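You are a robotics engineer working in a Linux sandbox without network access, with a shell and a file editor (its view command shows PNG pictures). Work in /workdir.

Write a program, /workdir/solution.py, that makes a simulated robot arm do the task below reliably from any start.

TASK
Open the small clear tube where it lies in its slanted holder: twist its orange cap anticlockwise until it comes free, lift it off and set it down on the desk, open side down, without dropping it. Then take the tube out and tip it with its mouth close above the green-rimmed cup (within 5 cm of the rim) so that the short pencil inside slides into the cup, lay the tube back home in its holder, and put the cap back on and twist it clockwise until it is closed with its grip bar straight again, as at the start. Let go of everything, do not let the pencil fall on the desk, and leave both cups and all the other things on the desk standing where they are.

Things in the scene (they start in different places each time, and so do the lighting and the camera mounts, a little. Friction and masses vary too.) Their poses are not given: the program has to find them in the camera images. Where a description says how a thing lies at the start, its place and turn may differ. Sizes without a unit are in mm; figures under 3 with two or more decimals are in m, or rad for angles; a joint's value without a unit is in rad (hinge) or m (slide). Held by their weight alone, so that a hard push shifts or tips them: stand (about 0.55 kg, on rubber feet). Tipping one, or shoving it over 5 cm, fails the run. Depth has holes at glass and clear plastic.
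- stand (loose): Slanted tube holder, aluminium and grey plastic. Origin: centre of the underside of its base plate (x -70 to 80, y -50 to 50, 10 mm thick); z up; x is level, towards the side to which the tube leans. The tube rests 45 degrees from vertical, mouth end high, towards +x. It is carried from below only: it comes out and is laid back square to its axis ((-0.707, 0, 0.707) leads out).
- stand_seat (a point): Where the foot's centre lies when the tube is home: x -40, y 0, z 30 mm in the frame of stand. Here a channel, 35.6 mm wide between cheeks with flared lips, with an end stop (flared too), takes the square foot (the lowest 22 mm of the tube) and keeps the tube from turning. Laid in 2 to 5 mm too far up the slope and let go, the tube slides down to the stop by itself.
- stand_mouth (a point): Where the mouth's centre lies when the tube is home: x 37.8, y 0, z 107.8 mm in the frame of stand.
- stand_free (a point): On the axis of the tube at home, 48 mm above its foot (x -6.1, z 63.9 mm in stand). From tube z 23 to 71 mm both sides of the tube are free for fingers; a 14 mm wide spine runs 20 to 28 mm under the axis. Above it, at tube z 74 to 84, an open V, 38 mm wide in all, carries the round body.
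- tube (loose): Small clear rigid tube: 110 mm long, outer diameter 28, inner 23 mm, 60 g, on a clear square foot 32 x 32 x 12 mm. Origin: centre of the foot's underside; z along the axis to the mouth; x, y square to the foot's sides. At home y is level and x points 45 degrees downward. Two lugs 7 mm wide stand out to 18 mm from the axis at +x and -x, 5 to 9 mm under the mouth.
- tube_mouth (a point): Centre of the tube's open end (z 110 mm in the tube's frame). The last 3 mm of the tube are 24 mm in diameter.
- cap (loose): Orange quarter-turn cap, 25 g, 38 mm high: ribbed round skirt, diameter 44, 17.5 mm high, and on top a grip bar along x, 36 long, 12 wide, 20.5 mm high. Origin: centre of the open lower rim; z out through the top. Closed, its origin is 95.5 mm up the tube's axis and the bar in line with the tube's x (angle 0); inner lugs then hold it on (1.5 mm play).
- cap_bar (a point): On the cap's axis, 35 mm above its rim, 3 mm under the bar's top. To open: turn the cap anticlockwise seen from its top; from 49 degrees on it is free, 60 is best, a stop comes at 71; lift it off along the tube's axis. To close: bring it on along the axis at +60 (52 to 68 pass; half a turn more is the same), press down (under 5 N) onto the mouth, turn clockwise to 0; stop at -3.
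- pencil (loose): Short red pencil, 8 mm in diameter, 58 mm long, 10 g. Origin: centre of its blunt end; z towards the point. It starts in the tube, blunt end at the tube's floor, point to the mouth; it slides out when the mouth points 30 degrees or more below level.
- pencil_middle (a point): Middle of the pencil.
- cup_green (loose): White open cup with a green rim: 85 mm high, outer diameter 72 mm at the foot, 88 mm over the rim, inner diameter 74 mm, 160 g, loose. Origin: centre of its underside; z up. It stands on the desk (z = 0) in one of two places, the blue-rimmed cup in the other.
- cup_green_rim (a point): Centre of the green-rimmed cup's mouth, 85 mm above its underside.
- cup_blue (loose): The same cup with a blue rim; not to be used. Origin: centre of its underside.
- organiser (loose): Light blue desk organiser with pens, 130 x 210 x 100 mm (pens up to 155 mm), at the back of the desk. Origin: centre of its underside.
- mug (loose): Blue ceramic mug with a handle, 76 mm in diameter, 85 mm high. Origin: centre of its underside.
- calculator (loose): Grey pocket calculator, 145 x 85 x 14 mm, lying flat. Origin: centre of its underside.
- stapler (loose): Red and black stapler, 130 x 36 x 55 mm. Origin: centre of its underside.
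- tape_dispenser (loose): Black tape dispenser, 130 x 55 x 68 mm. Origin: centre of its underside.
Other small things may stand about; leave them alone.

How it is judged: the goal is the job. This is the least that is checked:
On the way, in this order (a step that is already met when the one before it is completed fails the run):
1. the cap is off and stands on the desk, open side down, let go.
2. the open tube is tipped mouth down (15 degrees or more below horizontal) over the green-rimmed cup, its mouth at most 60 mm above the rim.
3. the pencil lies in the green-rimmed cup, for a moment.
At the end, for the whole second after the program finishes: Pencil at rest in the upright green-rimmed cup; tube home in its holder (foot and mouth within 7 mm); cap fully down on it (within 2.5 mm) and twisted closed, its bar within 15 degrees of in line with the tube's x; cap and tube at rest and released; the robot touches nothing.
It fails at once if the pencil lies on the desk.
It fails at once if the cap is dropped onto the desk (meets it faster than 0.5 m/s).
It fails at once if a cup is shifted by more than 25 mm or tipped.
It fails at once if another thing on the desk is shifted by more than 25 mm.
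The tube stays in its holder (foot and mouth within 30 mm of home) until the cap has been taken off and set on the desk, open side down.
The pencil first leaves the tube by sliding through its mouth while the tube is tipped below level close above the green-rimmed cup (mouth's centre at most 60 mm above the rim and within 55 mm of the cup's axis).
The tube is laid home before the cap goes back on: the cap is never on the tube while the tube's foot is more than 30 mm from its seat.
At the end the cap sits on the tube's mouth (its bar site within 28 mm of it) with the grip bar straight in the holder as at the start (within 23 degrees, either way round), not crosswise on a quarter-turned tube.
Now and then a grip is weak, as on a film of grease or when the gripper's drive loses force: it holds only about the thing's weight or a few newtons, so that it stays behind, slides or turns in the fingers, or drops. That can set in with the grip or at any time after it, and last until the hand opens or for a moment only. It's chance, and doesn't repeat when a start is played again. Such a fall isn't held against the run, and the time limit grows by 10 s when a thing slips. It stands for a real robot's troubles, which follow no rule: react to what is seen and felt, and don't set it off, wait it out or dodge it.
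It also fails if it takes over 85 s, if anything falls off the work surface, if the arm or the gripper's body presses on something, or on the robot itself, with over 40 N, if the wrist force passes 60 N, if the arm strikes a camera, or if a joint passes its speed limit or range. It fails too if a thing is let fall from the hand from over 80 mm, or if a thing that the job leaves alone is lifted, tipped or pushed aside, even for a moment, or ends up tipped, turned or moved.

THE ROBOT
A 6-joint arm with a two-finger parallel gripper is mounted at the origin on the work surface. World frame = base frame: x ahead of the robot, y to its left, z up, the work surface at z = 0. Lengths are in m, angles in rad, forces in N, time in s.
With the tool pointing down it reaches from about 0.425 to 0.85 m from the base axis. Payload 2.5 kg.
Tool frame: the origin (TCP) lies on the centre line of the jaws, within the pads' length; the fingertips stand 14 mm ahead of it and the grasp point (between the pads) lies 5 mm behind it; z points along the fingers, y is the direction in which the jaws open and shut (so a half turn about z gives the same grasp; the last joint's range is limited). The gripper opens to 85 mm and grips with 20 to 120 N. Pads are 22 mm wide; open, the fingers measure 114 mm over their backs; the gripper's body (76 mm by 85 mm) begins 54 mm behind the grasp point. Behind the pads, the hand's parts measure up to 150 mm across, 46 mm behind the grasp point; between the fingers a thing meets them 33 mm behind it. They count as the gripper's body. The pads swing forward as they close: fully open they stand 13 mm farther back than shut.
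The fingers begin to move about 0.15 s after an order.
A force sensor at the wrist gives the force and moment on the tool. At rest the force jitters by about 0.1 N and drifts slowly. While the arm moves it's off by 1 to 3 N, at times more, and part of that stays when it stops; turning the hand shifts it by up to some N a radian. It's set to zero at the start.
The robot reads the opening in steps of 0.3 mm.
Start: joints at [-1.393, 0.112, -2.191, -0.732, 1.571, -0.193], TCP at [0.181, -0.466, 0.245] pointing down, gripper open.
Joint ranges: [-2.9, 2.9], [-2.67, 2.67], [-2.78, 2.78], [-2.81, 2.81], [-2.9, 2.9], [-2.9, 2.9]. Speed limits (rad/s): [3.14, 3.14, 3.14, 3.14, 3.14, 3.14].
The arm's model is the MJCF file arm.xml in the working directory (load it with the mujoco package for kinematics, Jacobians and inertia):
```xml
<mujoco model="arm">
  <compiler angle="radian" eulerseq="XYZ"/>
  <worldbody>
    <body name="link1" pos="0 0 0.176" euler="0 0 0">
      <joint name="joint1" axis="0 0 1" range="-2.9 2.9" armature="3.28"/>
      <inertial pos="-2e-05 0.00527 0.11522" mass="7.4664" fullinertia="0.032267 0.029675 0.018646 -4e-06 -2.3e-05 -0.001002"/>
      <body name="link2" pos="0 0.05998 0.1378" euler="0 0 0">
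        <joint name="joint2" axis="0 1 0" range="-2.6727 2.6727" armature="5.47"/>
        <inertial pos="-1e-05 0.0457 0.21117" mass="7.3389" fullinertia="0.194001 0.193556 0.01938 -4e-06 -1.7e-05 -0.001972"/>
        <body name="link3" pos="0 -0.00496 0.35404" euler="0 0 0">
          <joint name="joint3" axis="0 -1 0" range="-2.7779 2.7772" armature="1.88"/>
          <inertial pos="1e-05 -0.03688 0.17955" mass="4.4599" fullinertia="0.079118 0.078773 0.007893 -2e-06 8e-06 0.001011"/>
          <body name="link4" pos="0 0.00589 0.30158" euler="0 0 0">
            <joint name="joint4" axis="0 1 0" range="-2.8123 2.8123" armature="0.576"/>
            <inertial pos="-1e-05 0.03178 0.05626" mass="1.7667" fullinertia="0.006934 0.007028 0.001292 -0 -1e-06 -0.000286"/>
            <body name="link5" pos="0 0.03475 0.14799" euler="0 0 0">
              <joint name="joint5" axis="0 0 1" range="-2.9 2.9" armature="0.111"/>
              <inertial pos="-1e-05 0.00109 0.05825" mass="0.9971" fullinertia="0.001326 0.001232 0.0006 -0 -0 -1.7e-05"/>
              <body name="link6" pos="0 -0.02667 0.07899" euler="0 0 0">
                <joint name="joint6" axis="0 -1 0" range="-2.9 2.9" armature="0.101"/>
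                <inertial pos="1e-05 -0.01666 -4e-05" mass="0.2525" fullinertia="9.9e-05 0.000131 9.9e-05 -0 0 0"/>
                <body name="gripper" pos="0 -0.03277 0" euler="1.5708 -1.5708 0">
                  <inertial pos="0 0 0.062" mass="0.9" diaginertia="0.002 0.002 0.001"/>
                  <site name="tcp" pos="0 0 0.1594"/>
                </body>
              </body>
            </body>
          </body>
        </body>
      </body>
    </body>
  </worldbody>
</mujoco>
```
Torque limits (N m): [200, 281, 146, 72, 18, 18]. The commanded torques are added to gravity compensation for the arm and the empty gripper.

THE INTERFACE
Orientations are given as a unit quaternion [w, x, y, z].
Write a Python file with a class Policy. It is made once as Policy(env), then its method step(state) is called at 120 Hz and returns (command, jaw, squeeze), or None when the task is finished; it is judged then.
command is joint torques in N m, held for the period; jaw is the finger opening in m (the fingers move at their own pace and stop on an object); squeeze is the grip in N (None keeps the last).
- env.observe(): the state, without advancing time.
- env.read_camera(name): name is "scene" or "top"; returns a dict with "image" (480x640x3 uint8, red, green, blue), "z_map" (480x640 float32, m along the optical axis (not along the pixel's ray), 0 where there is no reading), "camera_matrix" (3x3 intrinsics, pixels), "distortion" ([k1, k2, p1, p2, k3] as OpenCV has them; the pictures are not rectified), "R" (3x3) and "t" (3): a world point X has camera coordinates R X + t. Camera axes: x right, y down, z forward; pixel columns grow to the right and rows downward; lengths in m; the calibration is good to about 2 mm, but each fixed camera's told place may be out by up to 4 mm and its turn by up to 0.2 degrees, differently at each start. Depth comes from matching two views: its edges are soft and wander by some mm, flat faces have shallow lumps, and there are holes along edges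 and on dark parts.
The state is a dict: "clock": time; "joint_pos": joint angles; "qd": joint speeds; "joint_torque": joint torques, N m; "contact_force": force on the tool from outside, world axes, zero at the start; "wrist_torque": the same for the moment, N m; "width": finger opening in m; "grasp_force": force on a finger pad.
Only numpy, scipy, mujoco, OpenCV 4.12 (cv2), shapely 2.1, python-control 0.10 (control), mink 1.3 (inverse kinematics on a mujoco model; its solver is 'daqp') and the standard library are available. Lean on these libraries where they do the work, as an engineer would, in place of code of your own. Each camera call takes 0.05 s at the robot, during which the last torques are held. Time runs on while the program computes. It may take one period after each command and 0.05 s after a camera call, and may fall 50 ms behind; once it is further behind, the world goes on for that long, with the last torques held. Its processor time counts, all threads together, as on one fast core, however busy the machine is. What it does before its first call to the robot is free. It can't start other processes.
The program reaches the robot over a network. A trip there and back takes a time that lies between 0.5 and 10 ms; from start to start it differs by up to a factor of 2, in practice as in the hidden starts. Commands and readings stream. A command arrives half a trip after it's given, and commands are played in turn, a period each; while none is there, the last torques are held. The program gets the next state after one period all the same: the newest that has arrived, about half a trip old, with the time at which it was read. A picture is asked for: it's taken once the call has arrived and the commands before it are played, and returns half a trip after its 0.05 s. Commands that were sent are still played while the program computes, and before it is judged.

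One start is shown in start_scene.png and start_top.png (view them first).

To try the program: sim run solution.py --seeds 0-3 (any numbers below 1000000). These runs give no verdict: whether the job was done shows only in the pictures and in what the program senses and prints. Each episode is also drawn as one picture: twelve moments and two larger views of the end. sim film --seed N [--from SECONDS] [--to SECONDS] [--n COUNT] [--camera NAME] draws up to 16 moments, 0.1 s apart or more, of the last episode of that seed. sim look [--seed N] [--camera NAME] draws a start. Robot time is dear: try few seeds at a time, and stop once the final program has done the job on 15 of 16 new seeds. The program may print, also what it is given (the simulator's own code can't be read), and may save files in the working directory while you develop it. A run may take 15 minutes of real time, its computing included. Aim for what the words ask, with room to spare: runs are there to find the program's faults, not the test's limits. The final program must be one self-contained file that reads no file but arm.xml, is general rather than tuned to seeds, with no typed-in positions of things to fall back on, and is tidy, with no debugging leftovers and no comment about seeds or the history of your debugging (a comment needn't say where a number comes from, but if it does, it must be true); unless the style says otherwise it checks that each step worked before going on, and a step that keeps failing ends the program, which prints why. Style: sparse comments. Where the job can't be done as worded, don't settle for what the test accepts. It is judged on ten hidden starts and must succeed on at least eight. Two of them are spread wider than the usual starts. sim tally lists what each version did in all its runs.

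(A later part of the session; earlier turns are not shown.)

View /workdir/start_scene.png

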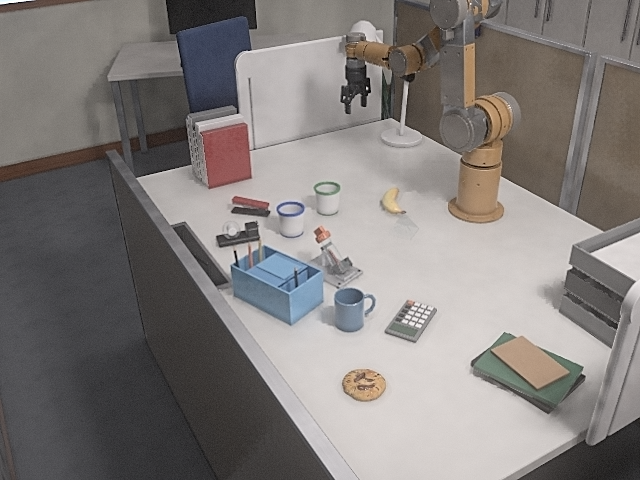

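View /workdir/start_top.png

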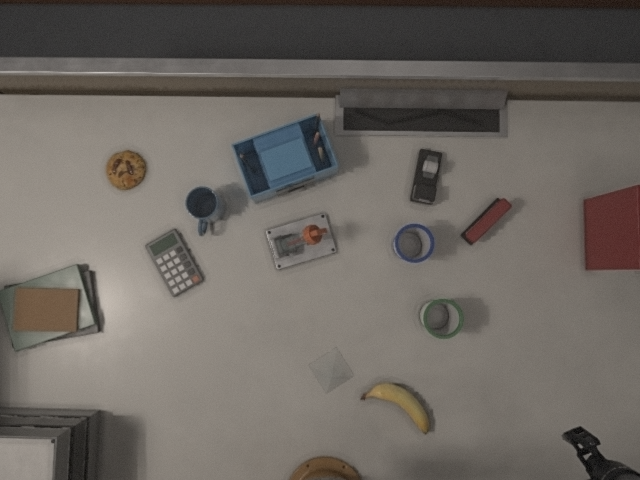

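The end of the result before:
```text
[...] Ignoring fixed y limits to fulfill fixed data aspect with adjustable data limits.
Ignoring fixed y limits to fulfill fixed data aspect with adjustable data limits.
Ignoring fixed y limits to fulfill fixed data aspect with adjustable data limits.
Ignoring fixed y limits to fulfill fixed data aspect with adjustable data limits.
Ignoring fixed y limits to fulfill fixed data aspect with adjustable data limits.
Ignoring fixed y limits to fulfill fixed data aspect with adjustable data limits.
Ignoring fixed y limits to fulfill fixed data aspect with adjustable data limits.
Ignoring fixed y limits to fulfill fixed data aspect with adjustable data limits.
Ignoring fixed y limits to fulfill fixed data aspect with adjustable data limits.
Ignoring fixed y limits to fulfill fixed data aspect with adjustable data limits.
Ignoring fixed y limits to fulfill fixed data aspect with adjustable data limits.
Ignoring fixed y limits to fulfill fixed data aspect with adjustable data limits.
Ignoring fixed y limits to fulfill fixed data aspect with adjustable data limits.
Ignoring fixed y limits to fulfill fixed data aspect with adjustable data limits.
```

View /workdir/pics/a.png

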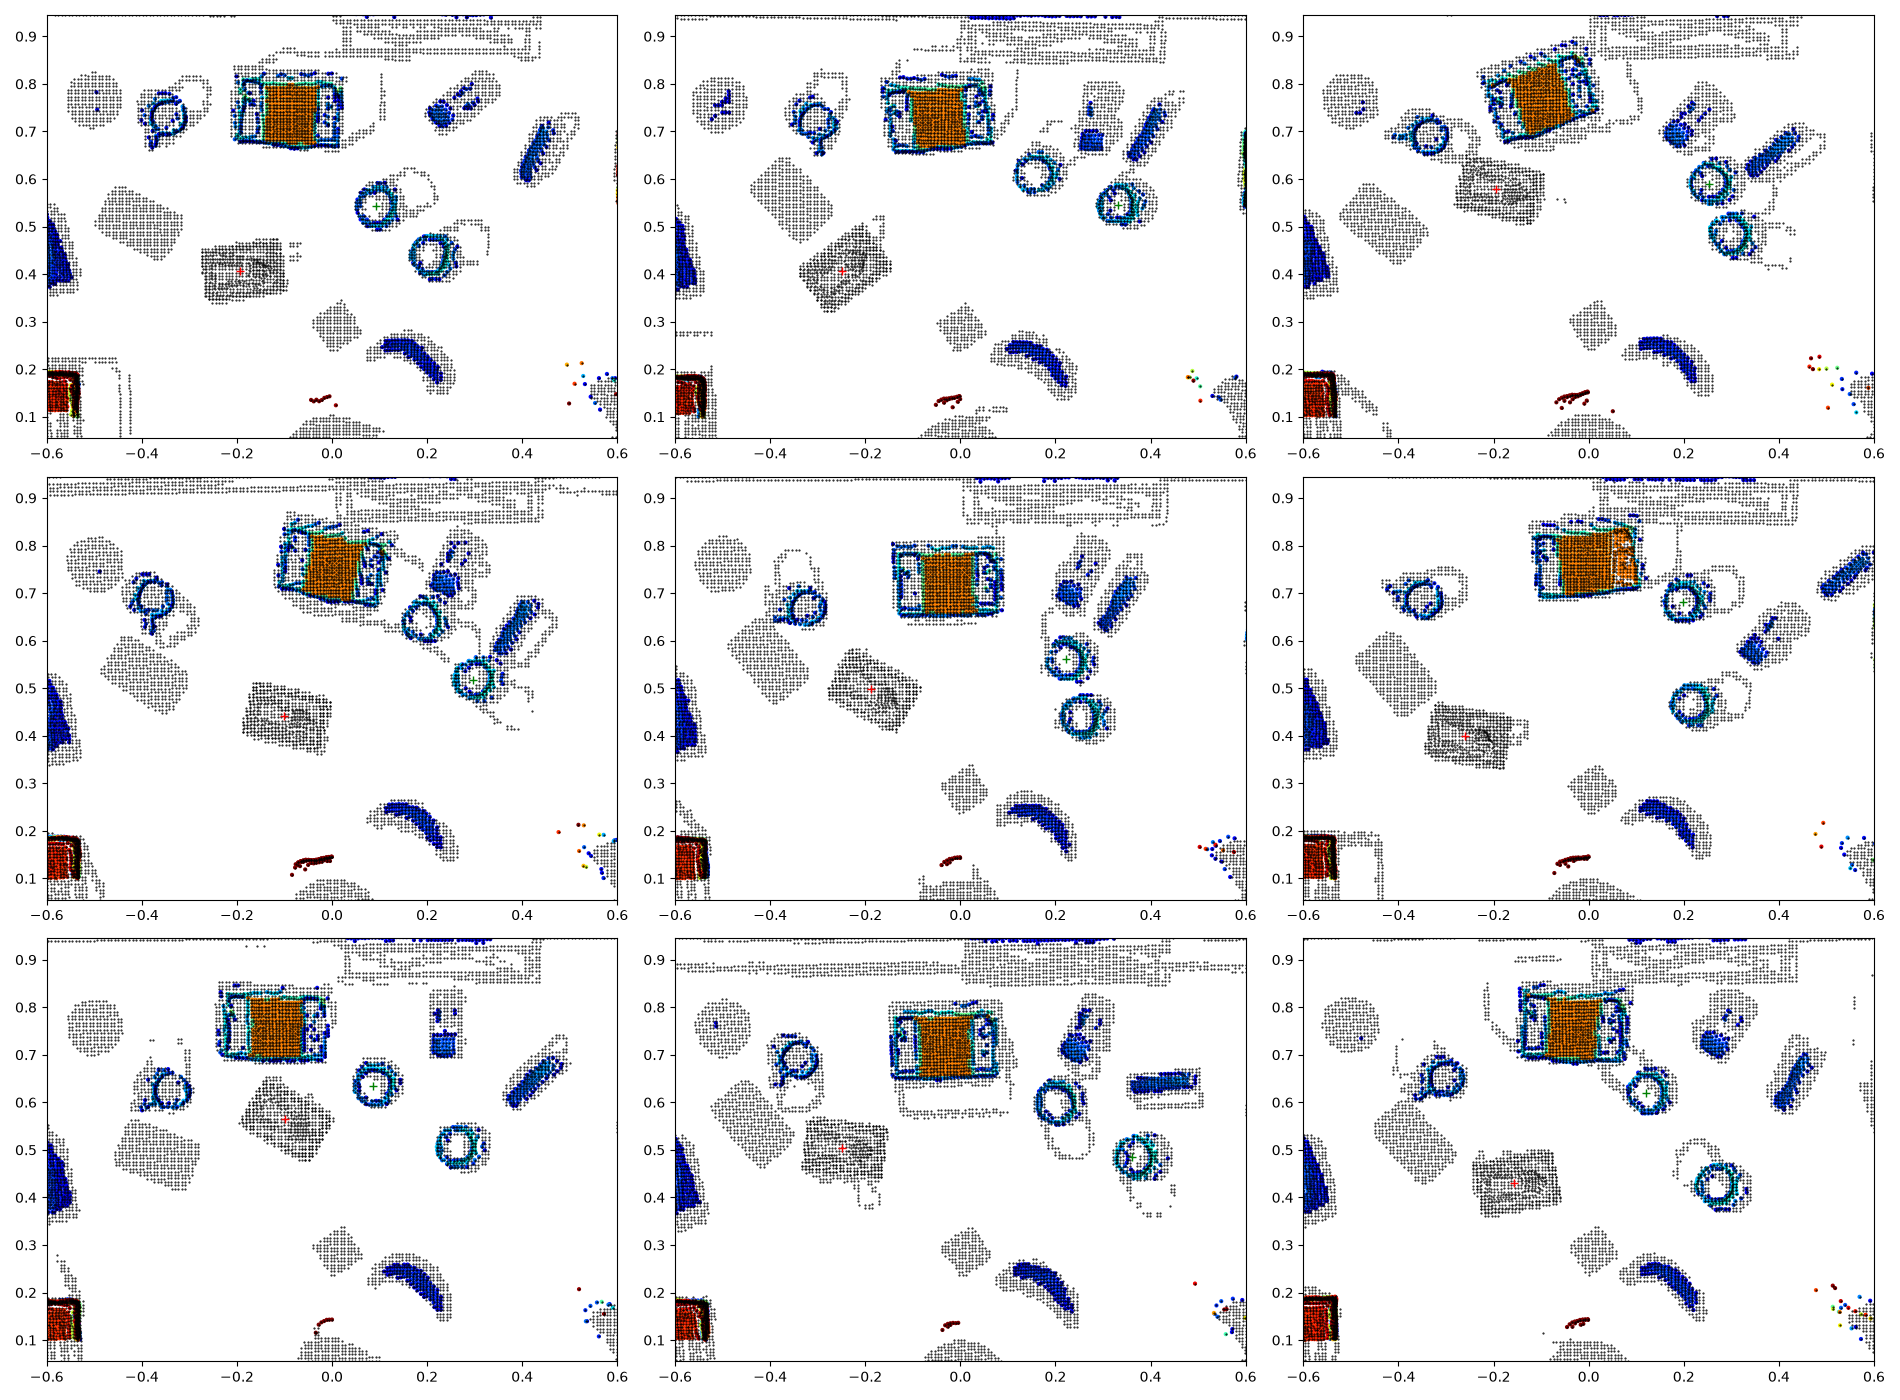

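```bash
cd /workdir; python - <<'E'
s=open('src/b_vision.py').read()
s=s.replace('''def sample(self, layer, points):
        uv = self.project(points)
        return ndimage.map_coordinates(layer, [uv[..., 1], uv[..., 0]], order=1, mode="nearest")''','''def sample(self, layer, points, order=1):
        uv = self.project(points)
        return ndimage.map_coordinates(layer, [uv[..., 1], uv[..., 0]], order=order, prefilter=False)''')
s=s.replace("sz + 0 * px], -1)).mean(-1)","sz + 0 * px], -1), order=2).mean(-1)")
s=s.replace("def __init__(self, top, stand):","def __init__(self, top, stand, hand):")
s=s.replace("(reach > 0.12) & (reach < 1.0) & (points[:, 0] > 0.1)","(reach > 0.2) & (reach < 1.0) & (points[:, 0] > 0.1)")
s=s.replace("the_arm = (points[:, 2] > 0.2) & (points[:, 1] < 0) & (points[:, 0] < 0.35)","the_arm = np.linalg.norm(points[:, :2] - hand[:2, 3], axis=1) < 0.13")
s=s.replace('''        blue = (raised & (points[:, 2] > 0.06) & (rg < -0.04) & (gb < -0.02)).reshape(160, -1)
        pens = np.zeros(blue.shape, bool)
        for mask, _ in blobs(blue, 200, np.inf):
            pens |= ndimage.binary_erosion(ndimage.binary_fill_holes(mask))
        pens = points[pens.ravel() & valid] * [1, 1, 0] + 0.155 * UP
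''','''        blue = ((rg < -0.04) & (gb < -0.02) & (reach < 1.0)).reshape(160, -1)
        pens = np.zeros(blue.shape, bool)
        for mask, _ in blobs(blue, 300, 1500):
            pens |= ndimage.binary_erosion(ndimage.binary_fill_holes(mask), iterations=2)
        pens = top.at_height(np.c_[u, v], 0.1)[pens.ravel()] + 0.055 * UP
''')
open('src/b_vision.py','w').write(s)
E
cat > src/c_arm.py <<'E'


# ---------------------------------------------------------------- the arm

class Unreachable(Failure):
    """The arm cannot take this pose."""


class Arm:
    """Kinematics, rough shape and joint servo."""

    SHOULDER, UPPER, FORE, WRIST, HAND, SIDE = 0.3138, 0.35404, 0.30158, 0.22698, 0.21884, 0.09566
    COULOMB = np.array([2.7, 5.5, 2.4, 1.6, 0.34, 0.35])
    VISCOUS = np.array([2.6, 4.1, 1.5, 1.1, 0.22, 0.18])
    BANDWIDTH = 32.0

    def __init__(self):
        self.model = mujoco.MjModel.from_xml_path("arm.xml")
        self.model.opt.gravity[:] = 0
        self.data = mujoco.MjData(self.model)
        self.limits = self.model.jnt_range[:, 1] - 0.04
        self.friction = self.COULOMB.copy()
        self.integral = np.zeros(6)
        self.history = deque(maxlen=4)

    def fk(self, q):
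        self.data.qpos[:] = q
        mujoco.mj_kinematics(self.model, self.data)
        pose = shift(*self.data.site_xpos[0])
        pose[:3, :3] = self.data.site_xmat[0].reshape(3, 3)
        return pose

    def ik(self, pose):
        """Closed form for the start's branch: elbow up, wrist pointing outward."""
        x, y, z = pose[:3, :3].T
        wrist = pose[:3, 3] - self.HAND * z
        q1 = heading(wrist) - np.arcsin(min(self.SIDE / np.hypot(*wrist[:2]), 1))
        out, side = np.array([np.cos(q1), np.sin(q1), 0]), np.array([-np.sin(q1), np.cos(q1), 0])
        pitch = np.arctan2(-z[2], z @ out)
        link = np.sin(pitch) * out + np.cos(pitch) * UP
        joint4 = wrist - self.WRIST * link
        a, b = joint4 @ out, joint4[2] - self.SHOULDER
        bend = (a * a + b * b - self.UPPER ** 2 - self.FORE ** 2) / (2 * self.UPPER * self.FORE)
        if abs(bend) > 0.995 or abs(z @ side) > 0.96 or pitch < 0:
            raise Unreachable("a pose is out of the arm's reach")
        elbow = np.arccos(bend)
        q2 = np.arctan2(a, b) - np.arctan2(self.FORE * np.sin(elbow), self.UPPER + self.FORE * bend)
        q = np.array([q1, q2, -elbow, pitch - q2 - elbow, np.arccos(-z @ side), -np.arctan2(link @ y, link @ x)])
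        if (abs(q) > self.limits).any():
            raise Unreachable("a pose is beyond a joint's range")
        return q

    def shape(self, q, jaw):
        """Spheres (x, y, z, radius) around hand and wrist, and their gap to the desk and the base."""
        pose = self.fk(q)
        finger, knuckle = jaw / 2 + 0.007, 0.034 + 0.18 * jaw
        hand = np.array([[0, s * y, z, r] for s in (-1, 1) for y, z, r in
                         ((finger, 0.002, 0.011), (finger + 0.003, -0.02, 0.014), (knuckle, -0.052, 0.026))]
                        + [[0, 0, z, 0.043] for z in (-0.09, -0.13, -0.175, -0.225)])
        hand[:, :3] = apply(pose, hand[:, :3])
        joint4, (out, side, link) = self.data.xpos[4], self.data.xmat[4].reshape(3, 3).T
        wrist = [[*(joint4 + 0.035 * side + d * link), 0.04] for d in (0.06, 0.11, 0.16)]
        wrist += [[*(joint4 + d * side), 0.055] for d in (0.035, -0.025, -0.085)]
        spheres = np.r_[hand, wrist]
        to_base = joint4 @ [np.cos(q[0]), np.sin(q[0]), 0] - 0.11
        return spheres, min((hand[4:, 2] - hand[4:, 3]).min(), min(w[2] - w[3] for w in wrist) - 0.04, to_base)

    def rest(self):
        self.integral[:] = 0
        self.history.clear()

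    def torque(self, target, state):
        """Computed torque; the target is delayed a little so that its derivatives are known."""
        self.history.extend([target] * (1 if self.history else 4))
        q0, q1, q2, q3 = self.history
        w, speed = self.BANDWIDTH, (q3 - q1) / (2 * DT)
        error = q1 - state["joint_pos"]
        rate = (q2 - q0) / (2 * DT) - state["qd"]
        self.integral = np.clip(self.integral + error * DT, -0.002, 0.002)
        self.data.qpos[:], self.data.qvel[:] = state["joint_pos"], speed
        mujoco.mj_forward(self.model, self.data)
        feedback, torque = np.zeros(6), np.zeros(6)
        mujoco.mj_mulM(self.model, self.data, feedback, w * w * (error + 5 * self.integral) + 1.6 * w * rate)
        mujoco.mj_mulM(self.model, self.data, torque, np.clip((q3 - 2 * q2 + q1) / DT ** 2, -8, 8))
        learning = np.where(abs(speed) > 0.05, 2.0 * DT * feedback * np.sign(speed), 0)
        self.friction = np.clip(self.friction + learning, 0.4 * self.COULOMB, 2 * self.COULOMB)
        sliding = np.clip(speed / 0.004 + np.clip(error / 0.0006, -0.6, 0.6), -1, 1)
        return torque + feedback + self.data.qfrc_bias + self.friction * sliding + self.VISCOUS * speed
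E
cat > src/d_motion.py <<'E'


def fingertip(jaw):
    """How far the fingertips stand ahead of the TCP at this opening."""
    return float(np.interp(jaw, [0, 0.015, 0.03, 0.045, 0.06, 0.085], [0.014, 0.0141, 0.0135, 0.0118, 0.0089, 0.001]))


def between(a, b):
    """Straight path from pose a to pose b, as a function of 0..1."""
    rotation = Rotation.from_matrix(a[:3, :3].T @ b[:3, :3]).as_rotvec()

    def path(s):
        pose = a.copy()
        pose[:3, :3] = a[:3, :3] @ cv2.Rodrigues(s * rotation)[0]
        pose[:3, 3] += s * (b[:3, 3] - a[:3, 3])
        return pose
    return path


class Robot:
    """Motion and gripping primitives, each a generator."""

    def __init__(self, env):
        self.env, self.arm = env, Arm()
        self.state = env.observe()
        self.q = self.state["joint_pos"].copy()
        self.jaw, self.squeeze = 0.085, 40.0
        self.wrenches = deque(maxlen=12)
        self.coasting = False
        self.offsets = {"top": np.zeros(3), "scene": np.zeros(3)}
        self.desk = None
        self.obstacles = {}
        self.load = np.zeros((0, 4))

    def sense(self, state):
        self.state = state
        self.wrenches.append(np.r_[state["contact_force"], state["wrist_torque"]])

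    def command(self):
        torque = np.zeros(6) if self.coasting else self.arm.torque(self.q, self.state)
        return torque, self.jaw, self.squeeze

    @property
    def hand(self):
        return self.arm.fk(self.q)

    @property
    def measured(self):
        return self.arm.fk(self.state["joint_pos"])

    @property
    def width(self):
        return self.state["width"]

    def wrench(self, count=12):
        return np.mean(list(self.wrenches)[-count:], 0)

    def wait(self, seconds):
        for _ in range(round(seconds / DT)):
            yield

    def pause(self):
        """Leave the arm to its joint friction, so that it stands still while the program is busy."""
        yield from self.wait(0.05)
        self.coasting = True
        yield
        self.coasting = False
        self.arm.rest()

    def look(self, *names, frames=2):
        yield from self.pause()
        return [View([self.env.read_camera(n) for _ in range(frames)], self.offsets[n]) for n in names]

    def gap(self, poses, jaw, load=None, ignore=()):
        """Least clearance of arm and load over these hand poses; -1 if one is out of reach."""
        load = self.load if load is None else load
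        spheres, least = [], 0.035
        try:
            for pose in poses:
                body, fixed = self.arm.shape(self.arm.ik(pose), jaw)
                spheres += [body, np.c_[apply(pose, load[:, :3]), load[:, 3]]]
                least = min(least, fixed)
        except Unreachable:
            return -1.0
        spheres = np.vstack(spheres)
        for name, other in self.obstacles.items():
            if name not in ignore:
                distances = np.linalg.norm(spheres[:, None, :3] - other[:, :3], axis=2)
                least = min(least, (distances - spheres[:, 3:] - other[:, 3]).min())
        return min(least, self.desk.gap(spheres[:, :3], spheres[:, 3]))

    def follow(self, path, speed=0.25, least=0.35, stop=None):
        """Run along a path of hand poses, within limits on speed and acceleration."""
        poses = np.array([path(s) for s in np.linspace(0, 1, 9)])
        joints = 8 * abs(np.diff([self.arm.ik(p) for p in poses], axis=0)).max()
        length = np.linalg.norm(np.diff(poses[:, :3, 3], axis=0), axis=1).sum()
        duration = max(least, 1.875 * length / speed, 1.875 * joints / 1.9,
                       np.sqrt(5.8 * joints / 5), np.sqrt(5.8 * length / 1.5))
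        steps = int(duration / DT)
        for i in range(1, steps + 1):
            self.q = self.arm.ik(path(ease(i / steps)))
            yield
            if stop and stop():
                yield from self.brake()
                return False
        return True

    def brake(self):
        velocity = self.arm.history[-1] - self.arm.history[-2]
        for share in np.linspace(1, 0, 2 + int(abs(velocity).max() / DT ** 2 / 6))[1:]:
            self.q = self.q + share * velocity
            yield

    def line(self, goal, **options):
        return (yield from self.follow(between(self.hand, goal), **options))

    def route(self, start, goal, jaw, load=None):
        """Joint-space path, arched upward as far as needed to clear the things on the desk."""
        q0, q1 = self.arm.ik(start), self.arm.ik(goal)
        wanted = min(0.025, self.gap([start, goal], jaw, load) - 0.003)
        best = None
        for height in (0, 0.03, 0.06, 0.1, 0.15, 0.22):
            def path(s, height=height):
                return shift(z=height * np.sin(np.pi * s)) @ self.arm.fk(q0 + s * (q1 - q0))
            gap = self.gap([path(s) for s in np.linspace(0.04, 0.96, 14)], jaw, load)
            if best is None or gap > best[1]:
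                best = path, gap
            if gap >= wanted:
                break
        return best

    def travel(self, goal, **options):
        yield from self.pause()
        path, gap = self.route(self.hand, goal, max(self.jaw, self.width))
        if gap < -0.015:
            raise Unreachable("there is no free way for the arm")
        return (yield from self.follow(path, **{"speed": 0.6, **options}))

    def probe(self, direction, distance, speed=0.012, force=2.0):
        """Advance until something pushes back; returns the distance covered, or None."""
        yield from self.wait(0.15)
        start, zero, covered, pace = self.hand, self.wrench(), 0.0, 0.0
        while covered < distance:
            pace = min(speed, pace + 0.15 * DT)
            covered += pace * DT
            self.q = self.arm.ik(shift(*(covered * direction)) @ start)
            yield
            if (zero - self.wrench(2))[:3] @ direction > force:
                covered = (self.measured - start)[:3, 3] @ direction
                self.q = self.arm.ik(shift(*(covered * direction)) @ start)
                self.arm.rest()
                return covered
        return None

    def set_jaw(self, jaw):
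        """Move the fingers and wait until they stand still."""
        self.jaw = jaw
        widths = deque(maxlen=10)
        yield from self.wait(0.17)
        for _ in range(150):
            widths.append(self.width)
            if len(widths) == widths.maxlen and np.ptp(widths) < 0.0004:
                return
            yield

    def grip_centred(self, size):
        """Close slowly; if one pad meets the thing early, move over. Returns that move."""
        yield from self.wait(0.2)
        start, zero, offset, moved = self.hand, self.wrench(), None, 0.0
        for i in range(240):
            self.jaw = max(self.jaw - (0.03 if offset is None else 0.06) * DT, 0)
            moment = (self.wrench(2) - zero)[3:] @ start[:3, 0]
            if offset is None and (abs(moment) > 0.022 or self.width < size + 0.0005):
                offset = np.sign(-moment) * max(self.width - size, 0) / 2
                since = i
            if offset is not None:
                moved = offset * ease(min((i - since) * DT / 0.25, 1))
                self.q = self.arm.ik(start @ shift(y=moved))
                if moved == offset and self.jaw < size - 0.008:
                    break
            yield
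        yield from self.set_jaw(0)
        return moved * start[:3, 1]

    def holds(self, size):
        return abs(self.width - size) < 0.003
E
cat > src/e_task.py <<'E'


# ---------------------------------------------------------------- the task

CAP_FREE = 62 * DEG
BAR_GRIP = shift(z=0.034) @ turn("x", np.pi)
CAP_LOAD = np.array([[0, 0, 0.024, 0.024]])
TUBE_SPHERES = np.array([[0, 0, z, 0.02] for z in (0.012, 0.04, 0.07, 0.098)])
STAND_SPHERES = np.array([[-0.042, 0, 0.03, 0.032], [0.018, 0, 0.07, 0.028], [0.02, 0, 0.025, 0.025]])
TUBE_JAW = 0.05


def placed(pose, spheres):
    return np.c_[apply(pose, spheres[:, :3]), spheres[:, 3]]


def tube_grip(pitch, flip):
    return shift(z=0.046) @ turn("y", np.pi / 2 + pitch) @ turn("z", flip) @ shift(z=0.005)


def pouring(rim, azimuth, elevation):
    """Tube pose with its mouth over the cup, pointing this way."""
    height = np.interp(elevation, [-40 * DEG, 0], [0.022, 0.034])
    return (shift(*rim) @ turn("z", azimuth) @ shift(-0.012, 0, height)
            @ turn("y", np.pi / 2 - elevation) @ shift(z=-TUBE_LENGTH))


class Policy(Robot):
    def __init__(self, env):
        super().__init__(env)
        self.script = self.run()

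    def step(self, state):
        self.sense(state)
        try:
            next(self.script)
        except StopIteration:
            return None
        except Failure as failure:
            self.say(f"giving up: {failure}")
            return None
        return self.command()

    def say(self, text):
        print(f"{self.state['clock']:5.1f} s  {text}")

    @property
    def home(self):
        return self.stand @ TUBE_IN_STAND

    def on_cap(self, angle, lift=0.0):
        return self.home @ CAP_ON_TUBE @ shift(z=lift) @ turn("z", angle) @ self.cap_grip

    def move_stand(self, by):
        self.stand = shift(by[0], by[1]) @ self.stand
        self.obstacles["stand"] = placed(self.stand, STAND_SPHERES)

    def survey(self):
        top, = yield from self.look("top", frames=3)
        self.stand, self.cup = find_stand(top), find_cup(top)
        self.desk = Desk(top, self.stand, self.hand)
        self.move_stand(np.zeros(3))
        self.obstacles["tube"] = placed(self.home, np.r_[TUBE_SPHERES, [[0, 0, 0.114, 0.026]]])

        def merit(flip):
            self.cap_grip = BAR_GRIP @ turn("z", flip)
            poses = [self.on_cap(a, h) for a in (0, CAP_FREE) for h in (0, 0.03)]
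            if self.gap(poses, 0.032, ignore=("tube", "stand")) == -1:
                return -np.inf
            return -max(abs(self.arm.ik(p)[5]) for p in poses)
        self.cap_grip = BAR_GRIP @ turn("z", max((0, np.pi), key=merit))

    def choose_spot(self):
        """A bare place on the desk for the cap, as near as there is room."""
        off = self.on_cap(CAP_FREE, 0.025)
        spots = grid(np.arange(0.3, 0.7, 0.015), np.arange(-0.3, 0.5, 0.015))
        reach = np.linalg.norm(spots, axis=1)
        spots = spots[(self.desk.room(spots) > 0.045) & (reach > 0.42) & (reach < 0.7)]
        cost = np.linalg.norm(spots - off[:2, 3], axis=1) - 2 * np.minimum(self.desk.room(spots), 0.075)
        best = None
        for i in np.argsort(cost)[:60:3]:
            for extra in (0, -0.5, 0.5, -1, 1):
                cap = shift(*spots[i]) @ turn("z", heading((off @ np.linalg.inv(self.cap_grip))[:, 1]) - np.pi / 2 + extra)
                gap = self.gap([shift(z=h) @ cap @ self.cap_grip for h in (0, 0.05)], 0.06)
                if gap > 0.025:
                    return cap
                if best is None or gap > best[1]:
                    best = cap, gap
        if best is None or best[1] < 0:
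            raise Failure("there is no room for the cap")
        return best[0]

    def plan_tube(self):
        options = []
        for pitch in np.arange(0, 36, 7) * DEG:
            for flip in (0, np.pi):
                grip = tube_grip(pitch, flip)
                at = self.home @ grip
                gap = self.gap([at, at @ shift(z=-0.06), self.home @ shift(x=-0.04) @ grip], TUBE_JAW, ignore=("tube", "stand"))
                if gap > -1:
                    options.append((min(gap, 0.025) - 0.01 * pitch - 0.002 * abs(self.arm.ik(at)[5]), gap, pitch, grip))
        _, gap, pitch, grip = max(options, key=lambda o: o[0])
        self.say(f"tube pitch {pitch / DEG:.0f} gap {gap:.3f}")
        return grip

    def plan_pour(self, grip):
        options = []
        for azimuth in np.arange(-180, 180, 15) * DEG:
            poses = [pouring(self.cup, azimuth, e * DEG) @ grip for e in (15, -15, -42)]
            gap = self.gap(poses, TUBE_WIDTH, load=np.zeros((0, 4)))
            if gap > 0:
                joints = np.array([self.q] + [self.arm.ik(p) for p in poses])
                options.append((min(gap, 0.025) - 0.004 * abs(np.diff(joints, axis=0)).max(1).sum(), gap, azimuth))
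        _, gap, azimuth = max(options)
        self.say(f"pour azimuth {azimuth / DEG:.0f} gap {gap:.3f}")
        return azimuth

    def run(self):
        yield from self.survey()
        self.say(f"stand {self.stand[:2, 3].round(4)} {heading(self.stand[:, 0]) / DEG:.1f} cup {self.cup.round(3)}")
        yield from self.look("top", "scene")
        self.jaw = 0.032
        axis = self.home[:3, 2]
        yield from self.travel(self.on_cap(0, 0.04))
        yield from self.line(self.on_cap(0, 0.005))
        depth = yield from self.probe(-axis, 0.016)
        error = 0.005 - depth + 0.034 - fingertip(self.width) - SKIRT_HEIGHT
        move = error * np.sqrt(2) * self.stand[:3, 0]
        self.move_stand(move)
        yield from self.line(self.on_cap(0))
        side = yield from self.grip_centred(BAR_WIDTH)
        self.move_stand(side)
        self.offsets["top"] += move + side
        self.cup += move + side
        self.say(f"touch {error * 1414:.1f} side {side @ self.stand[:3, 1] * 1e3:.1f} width {self.width:.4f}")
        yield from self.follow(lambda s: self.on_cap(s * CAP_FREE), least=1.0)
        self.say("turned")
        yield from self.line(self.on_cap(CAP_FREE, 0.025), speed=0.06)
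        yield from self.look("top", "scene")
        self.obstacles["tube"] = placed(self.home, TUBE_SPHERES)
        spot = self.choose_spot()
        self.say(f"spot {spot[:2, 3]}")
        self.load = CAP_LOAD
        down = spot @ self.cap_grip
        yield from self.travel(shift(z=0.03) @ down)
        yield from self.line(shift(z=0.003) @ down)
        depth = yield from self.probe(-UP, 0.008)
        self.say(f"cap down {depth}")
        down = self.hand
        yield from self.set_jaw(0.032)
        self.load = np.zeros((0, 4))
        yield from self.line(shift(z=0.05) @ down)
        self.obstacles["cap"] = placed(spot, np.array([[0, 0, 0.018, 0.028]]))
        yield from self.pause()
        grip = self.plan_tube()
        self.jaw = TUBE_JAW
        yield from self.travel(self.home @ grip @ shift(z=-0.06))
        yield from self.look("top", "scene")
        yield from self.line(self.home @ grip)
        side = yield from self.grip_centred(TUBE_WIDTH)
        self.say(f"tube side {side @ self.stand[:3, 1] * 1e3:.1f} width {self.width:.4f}")
        self.move_stand(side)
        yield from self.line(self.home @ shift(x=-0.04, z=0.002) @ grip, speed=0.1)
        del self.obstacles["tube"]
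        self.load = placed(np.linalg.inv(grip), TUBE_SPHERES)
        yield from self.look("top", "scene")
        azimuth = self.plan_pour(grip)
        yield from self.travel(pouring(self.cup, azimuth, 15 * DEG) @ grip)
        yield from self.look("top", "scene")
        yield from self.follow(lambda s: pouring(self.cup, azimuth, (15 - 57 * s) * DEG) @ grip, least=1.6)
        yield from self.wait(0.6)
        yield from self.look("top", "scene")
        self.say("poured")
        yield from self.follow(lambda s: pouring(self.cup, azimuth, (57 * s - 42) * DEG) @ grip)
        yield from self.travel(self.home @ shift(x=-0.04, z=0.003) @ grip)
        yield from self.look("top", "scene")
        yield from self.line(self.home @ shift(x=-0.012, z=0.003) @ grip)
        depth = yield from self.probe(self.home[:3, 0], 0.014, speed=0.015)
        self.say(f"tube down {depth}")
        yield from self.set_jaw(TUBE_JAW)
        self.load = np.zeros((0, 4))
        yield from self.line(self.hand @ shift(z=-0.06))
        self.obstacles["tube"] = placed(self.home, TUBE_SPHERES)
        self.jaw = 0.032
        yield from self.travel(shift(z=0.05) @ down)
        yield from self.look("top", "scene")
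        yield from self.line(shift(z=0.0003) @ down)
        yield from self.set_jaw(0)
        yield from self.line(shift(z=0.03) @ down)
        del self.obstacles["cap"]
        self.load = CAP_LOAD
        yield from self.travel(self.on_cap(60 * DEG, 0.025))
        yield from self.look("top", "scene")
        yield from self.line(self.on_cap(60 * DEG, 0.017))
        depth = yield from self.probe(-axis, 0.021)
        self.say(f"cap on {depth}")
        lift = 0.017 - depth + 0.0004
        yield from self.follow(lambda s: self.on_cap((60 - 62 * s) * DEG, lift), least=1.0)
        yield from self.set_jaw(0.032)
        self.load = np.zeros((0, 4))
        yield from self.line(self.on_cap(0, 0.06))
        yield from self.look("top", "scene")
        self.say("done")
E
cat > dev/log.py <<'E'


import pickle as _pk
_Base = Policy
class _Env:
    def __init__(s, env, owner): s.env, s.o = env, owner
    def observe(s): return s.env.observe()
    def read_camera(s, n):
        f = s.env.read_camera(n); s.o._pics.append((n, s.o.state, f, {k: v.copy() for k, v in s.o.offsets.items()})); return f
class Policy(_Base):
    def __init__(s, env):
        s._pics, s._log, s._said = [], [], []
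        super().__init__(_Env(env, s))
    def say(s, t):
        s._said.append((s.state['clock'], t)); super().say(t)
    def step(s, st):
        try: r = super().step(st)
        except Exception:
            import traceback; print(traceback.format_exc()); r = None
        if r is not None: s._log.append(dict(st, ref=s.arm.history[1] if s.arm.history else s.q, tau=r[0], jaw=r[1], fr=s.arm.friction))
        if r is None:
            name = '%d_%d' % (s.stand[0, 3] * 1e3, s.stand[1, 3] * 1e3) if hasattr(s, 'stand') else 'x'
            print('log', name, s.arm.friction.round(2))
            _pk.dump(dict(log=s._log, pics=s._pics, said=s._said, stand=getattr(s, 'stand', None), cup=getattr(s, 'cup', None)), open('/workdir/data/r_%s.pkl' % name, 'wb'))
        return r
E
cat > build.sh <<'E'
cd /workdir; cat src/*.py > solution.py; cat solution.py dev/log.py > dev/logged.py
E
sh build.sh
cat > dev/dry.py <<'E'
# arm-only stand-in: checks planning and servo without robot time
import pickle,sys,time
exec(open('solution.py').read())
class Env:
    def __init__(s,k,fs=1,delay=0):
        s.D=pickle.load(open(f'data/s{k}.pkl','rb'));m=s.m=mujoco.MjModel.from_xml_path('arm.xml');m.opt.gravity[:]=0;m.opt.timestep=DT/4
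        m.dof_frictionloss[:]=Arm.COULOMB*fs;m.dof_damping[:]=Arm.VISCOUS;m.dof_solimp[:]=[.999,.999,.001,.5,2];s.d=mujoco.MjData(m);s.d.qpos[:]=[-1.393, 0.112, -2.191, -0.732, 1.571, -0.193];s.w=.085;s.Q=deque([np.zeros(6)]*delay)
    def observe(s): return dict(clock=s.d.time,joint_pos=s.d.qpos+np.random.randn(6)*1e-5,qd=s.d.qvel+np.random.randn(6)*1.3e-3,contact_force=np.zeros(3),wrist_torque=np.zeros(3),width=s.w,grasp_force=0)
    def read_camera(s,n): return s.D[n][np.random.randint(6)]
    def step(s,c):
        for i in range(4):
            s.Q.append(c[0]);s.d.qfrc_applied[:]=s.Q.popleft();mujoco.mj_step(s.m,s.d)
        s.w+=np.clip(c[1]-s.w,-.15*DT,.15*DT)
class P(Policy):
    def probe(s,d,dist,**k):
        r=dist*.5;yield from s.line(shift(*(d*r))@s.hand,speed=.02);return r
if __name__=='__main__':
  for k in range(10):
    e=Env(k,[1,.7,1.3][k%3],[1,3,5][k//4]);p=P(e);E=[];T=[]
    while True:
        t=time.time();c=p.step(e.observe());T.append(time.time()-t)
        if c is None:break
        e.step(c)
        if p.arm.history:E.append(np.linalg.norm((p.arm.fk(p.arm.history[2])-p.arm.fk(e.d.qpos))[:3,3]))
    print(k,'err',np.percentile(E,[50,95,100])*1e3,'cpu',np.median(T),sum(t for t in T if t>.008),p.arm.friction/Arm.COULOMB)
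E
python dev/dry.py | grep -vE "turned|down|poured|cap on|side"
```

```text
  0.1 s  stand [0.4065 0.1935] -80.6 cup [ 0.543 -0.094  0.085]
  7.1 s  spot [0.54 0.09]
  9.6 s  tube pitch 0 gap 0.035
 14.0 s  pour azimuth -105 gap 0.035
 29.0 s  done
0 err [0.03375887 0.08769943 0.34240118] cpu 0.0004200935363769531 0.5120105743408203 [1.02168979 1.04322822 1.01914678 1.02470516 1.00702489 1.00390912]
  0.1 s  stand [0.4071 0.249 ] -54.1 cup [ 0.546 -0.331  0.085]
  7.3 s  spot [0.48 0.09]
 10.1 s  tube pitch 0 gap 0.035
 14.3 s  pour azimuth -120 gap 0.035
 31.2 s  done
1 err [0.03490958 0.09560185 0.29888424] cpu 0.00042831897735595703 0.5497055053710938 [0.72291192 0.72832617 0.73055519 0.7189116  0.70888355 0.70485986]
  0.1 s  stand [0.5793 0.195 ] -103.8 cup [ 0.59  -0.253  0.085]
  7.3 s  spot [0.465 0.06 ]
  9.9 s  tube pitch 0 gap 0.035
 15.8 s  pour azimuth -135 gap 0.035
 32.9 s  done
2 err [0.03844748 0.15432401 0.31281918] cpu 0.0004096031188964844 0.5179061889648438 [1.33656565 1.36258305 1.32267988 1.31038393 1.30491259 1.30393231]
  0.1 s  stand [0.4426 0.1017] -103.3 cup [ 0.517 -0.296  0.085]
  6.9 s  spot [ 0.435 -0.075]
  9.5 s  tube pitch 0 gap 0.035
 15.5 s  pour azimuth -120 gap 0.031
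 32.6 s  done
3 err [0.0340759  0.0955836  0.40863146] cpu 0.0003876686096191406 0.5109913349151611 [1.01512874 1.04821877 1.01089155 1.02570882 1.00247226 1.00242554]
  0.1 s  stand [0.497  0.1877] -118.8 cup [ 0.56  -0.221  0.085]
  7.2 s  spot [0.42  0.045]
  9.9 s  tube pitch 0 gap 0.035
 16.4 s  pour azimuth -135 gap 0.035
 34.0 s  done
4 err [0.0316773  0.08202143 0.24471181] cpu 0.000240325927734375 0.3457670211791992 [0.69127673 0.72103264 0.71658091 0.7062973  0.69835033 0.69779776]
  0.1 s  stand [0.4002 0.2595] -100.2 cup [ 0.682 -0.198  0.085]
  0.2 s  giving up: a pose is beyond a joint's range
5 err [0.00592703 0.00596043 0.00596294] cpu 0.0002524852752685547 0.20591402053833008 [1. 1. 1. 1. 1. 1.]
  0.1 s  stand [0.5643 0.0999] -119.8 cup [ 0.633 -0.086  0.085]
  7.0 s  spot [ 0.48  -0.045]
  9.5 s  tube pitch 0 gap 0.035
 15.4 s  pour azimuth -165 gap 0.030
 32.3 s  done
6 err [0.03373313 0.10601223 0.32730665] cpu 0.00023746490478515625 0.44222187995910645 [0.99887023 1.03580479 1.0060989  1.00665851 0.99611399 0.99700915]
  0.1 s  stand [0.504  0.2491] -97.0 cup [ 0.485 -0.362  0.085]
  7.4 s  spot [0.495 0.09 ]
 10.0 s  tube pitch 0 gap 0.035
 15.5 s  pour azimuth -120 gap 0.034
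 33.5 s  done
7 err [0.0330653  0.10626658 0.3386783 ] cpu 0.00023126602172851562 0.3375887870788574 [0.69893021 0.73400898 0.69995053 0.71324446 0.69778761 0.6974158 ]
  0.1 s  stand [0.43   0.1561] -78.9 cup [ 0.62  -0.121  0.085]
  7.0 s  spot [4.80000000e-01 2.77555756e-16]
  9.6 s  tube pitch 0 gap 0.035
 14.3 s  pour azimuth -75 gap 0.026
 30.3 s  done
8 err [0.04527581 0.14682802 0.55194081] cpu 0.00026929378509521484 0.3733329772949219 [1.27564408 1.29617873 1.2775638  1.31236717 1.29835943 1.29131669]
  0.1 s  stand [0.5509 0.0589] -102.0 cup [ 0.677 -0.142  0.085]
  6.8 s  spot [ 0.495 -0.09 ]
  9.3 s  tube pitch 0 gap 0.035
 14.6 s  pour azimuth -120 gap 0.034
 29.7 s  done
9 err [0.04191777 0.14110606 0.41050145] cpu 0.0002276897430419922 0.4049530029296875 [0.95757953 0.9996989  0.96690846 1.00987257 0.98882117 0.98938366]
```

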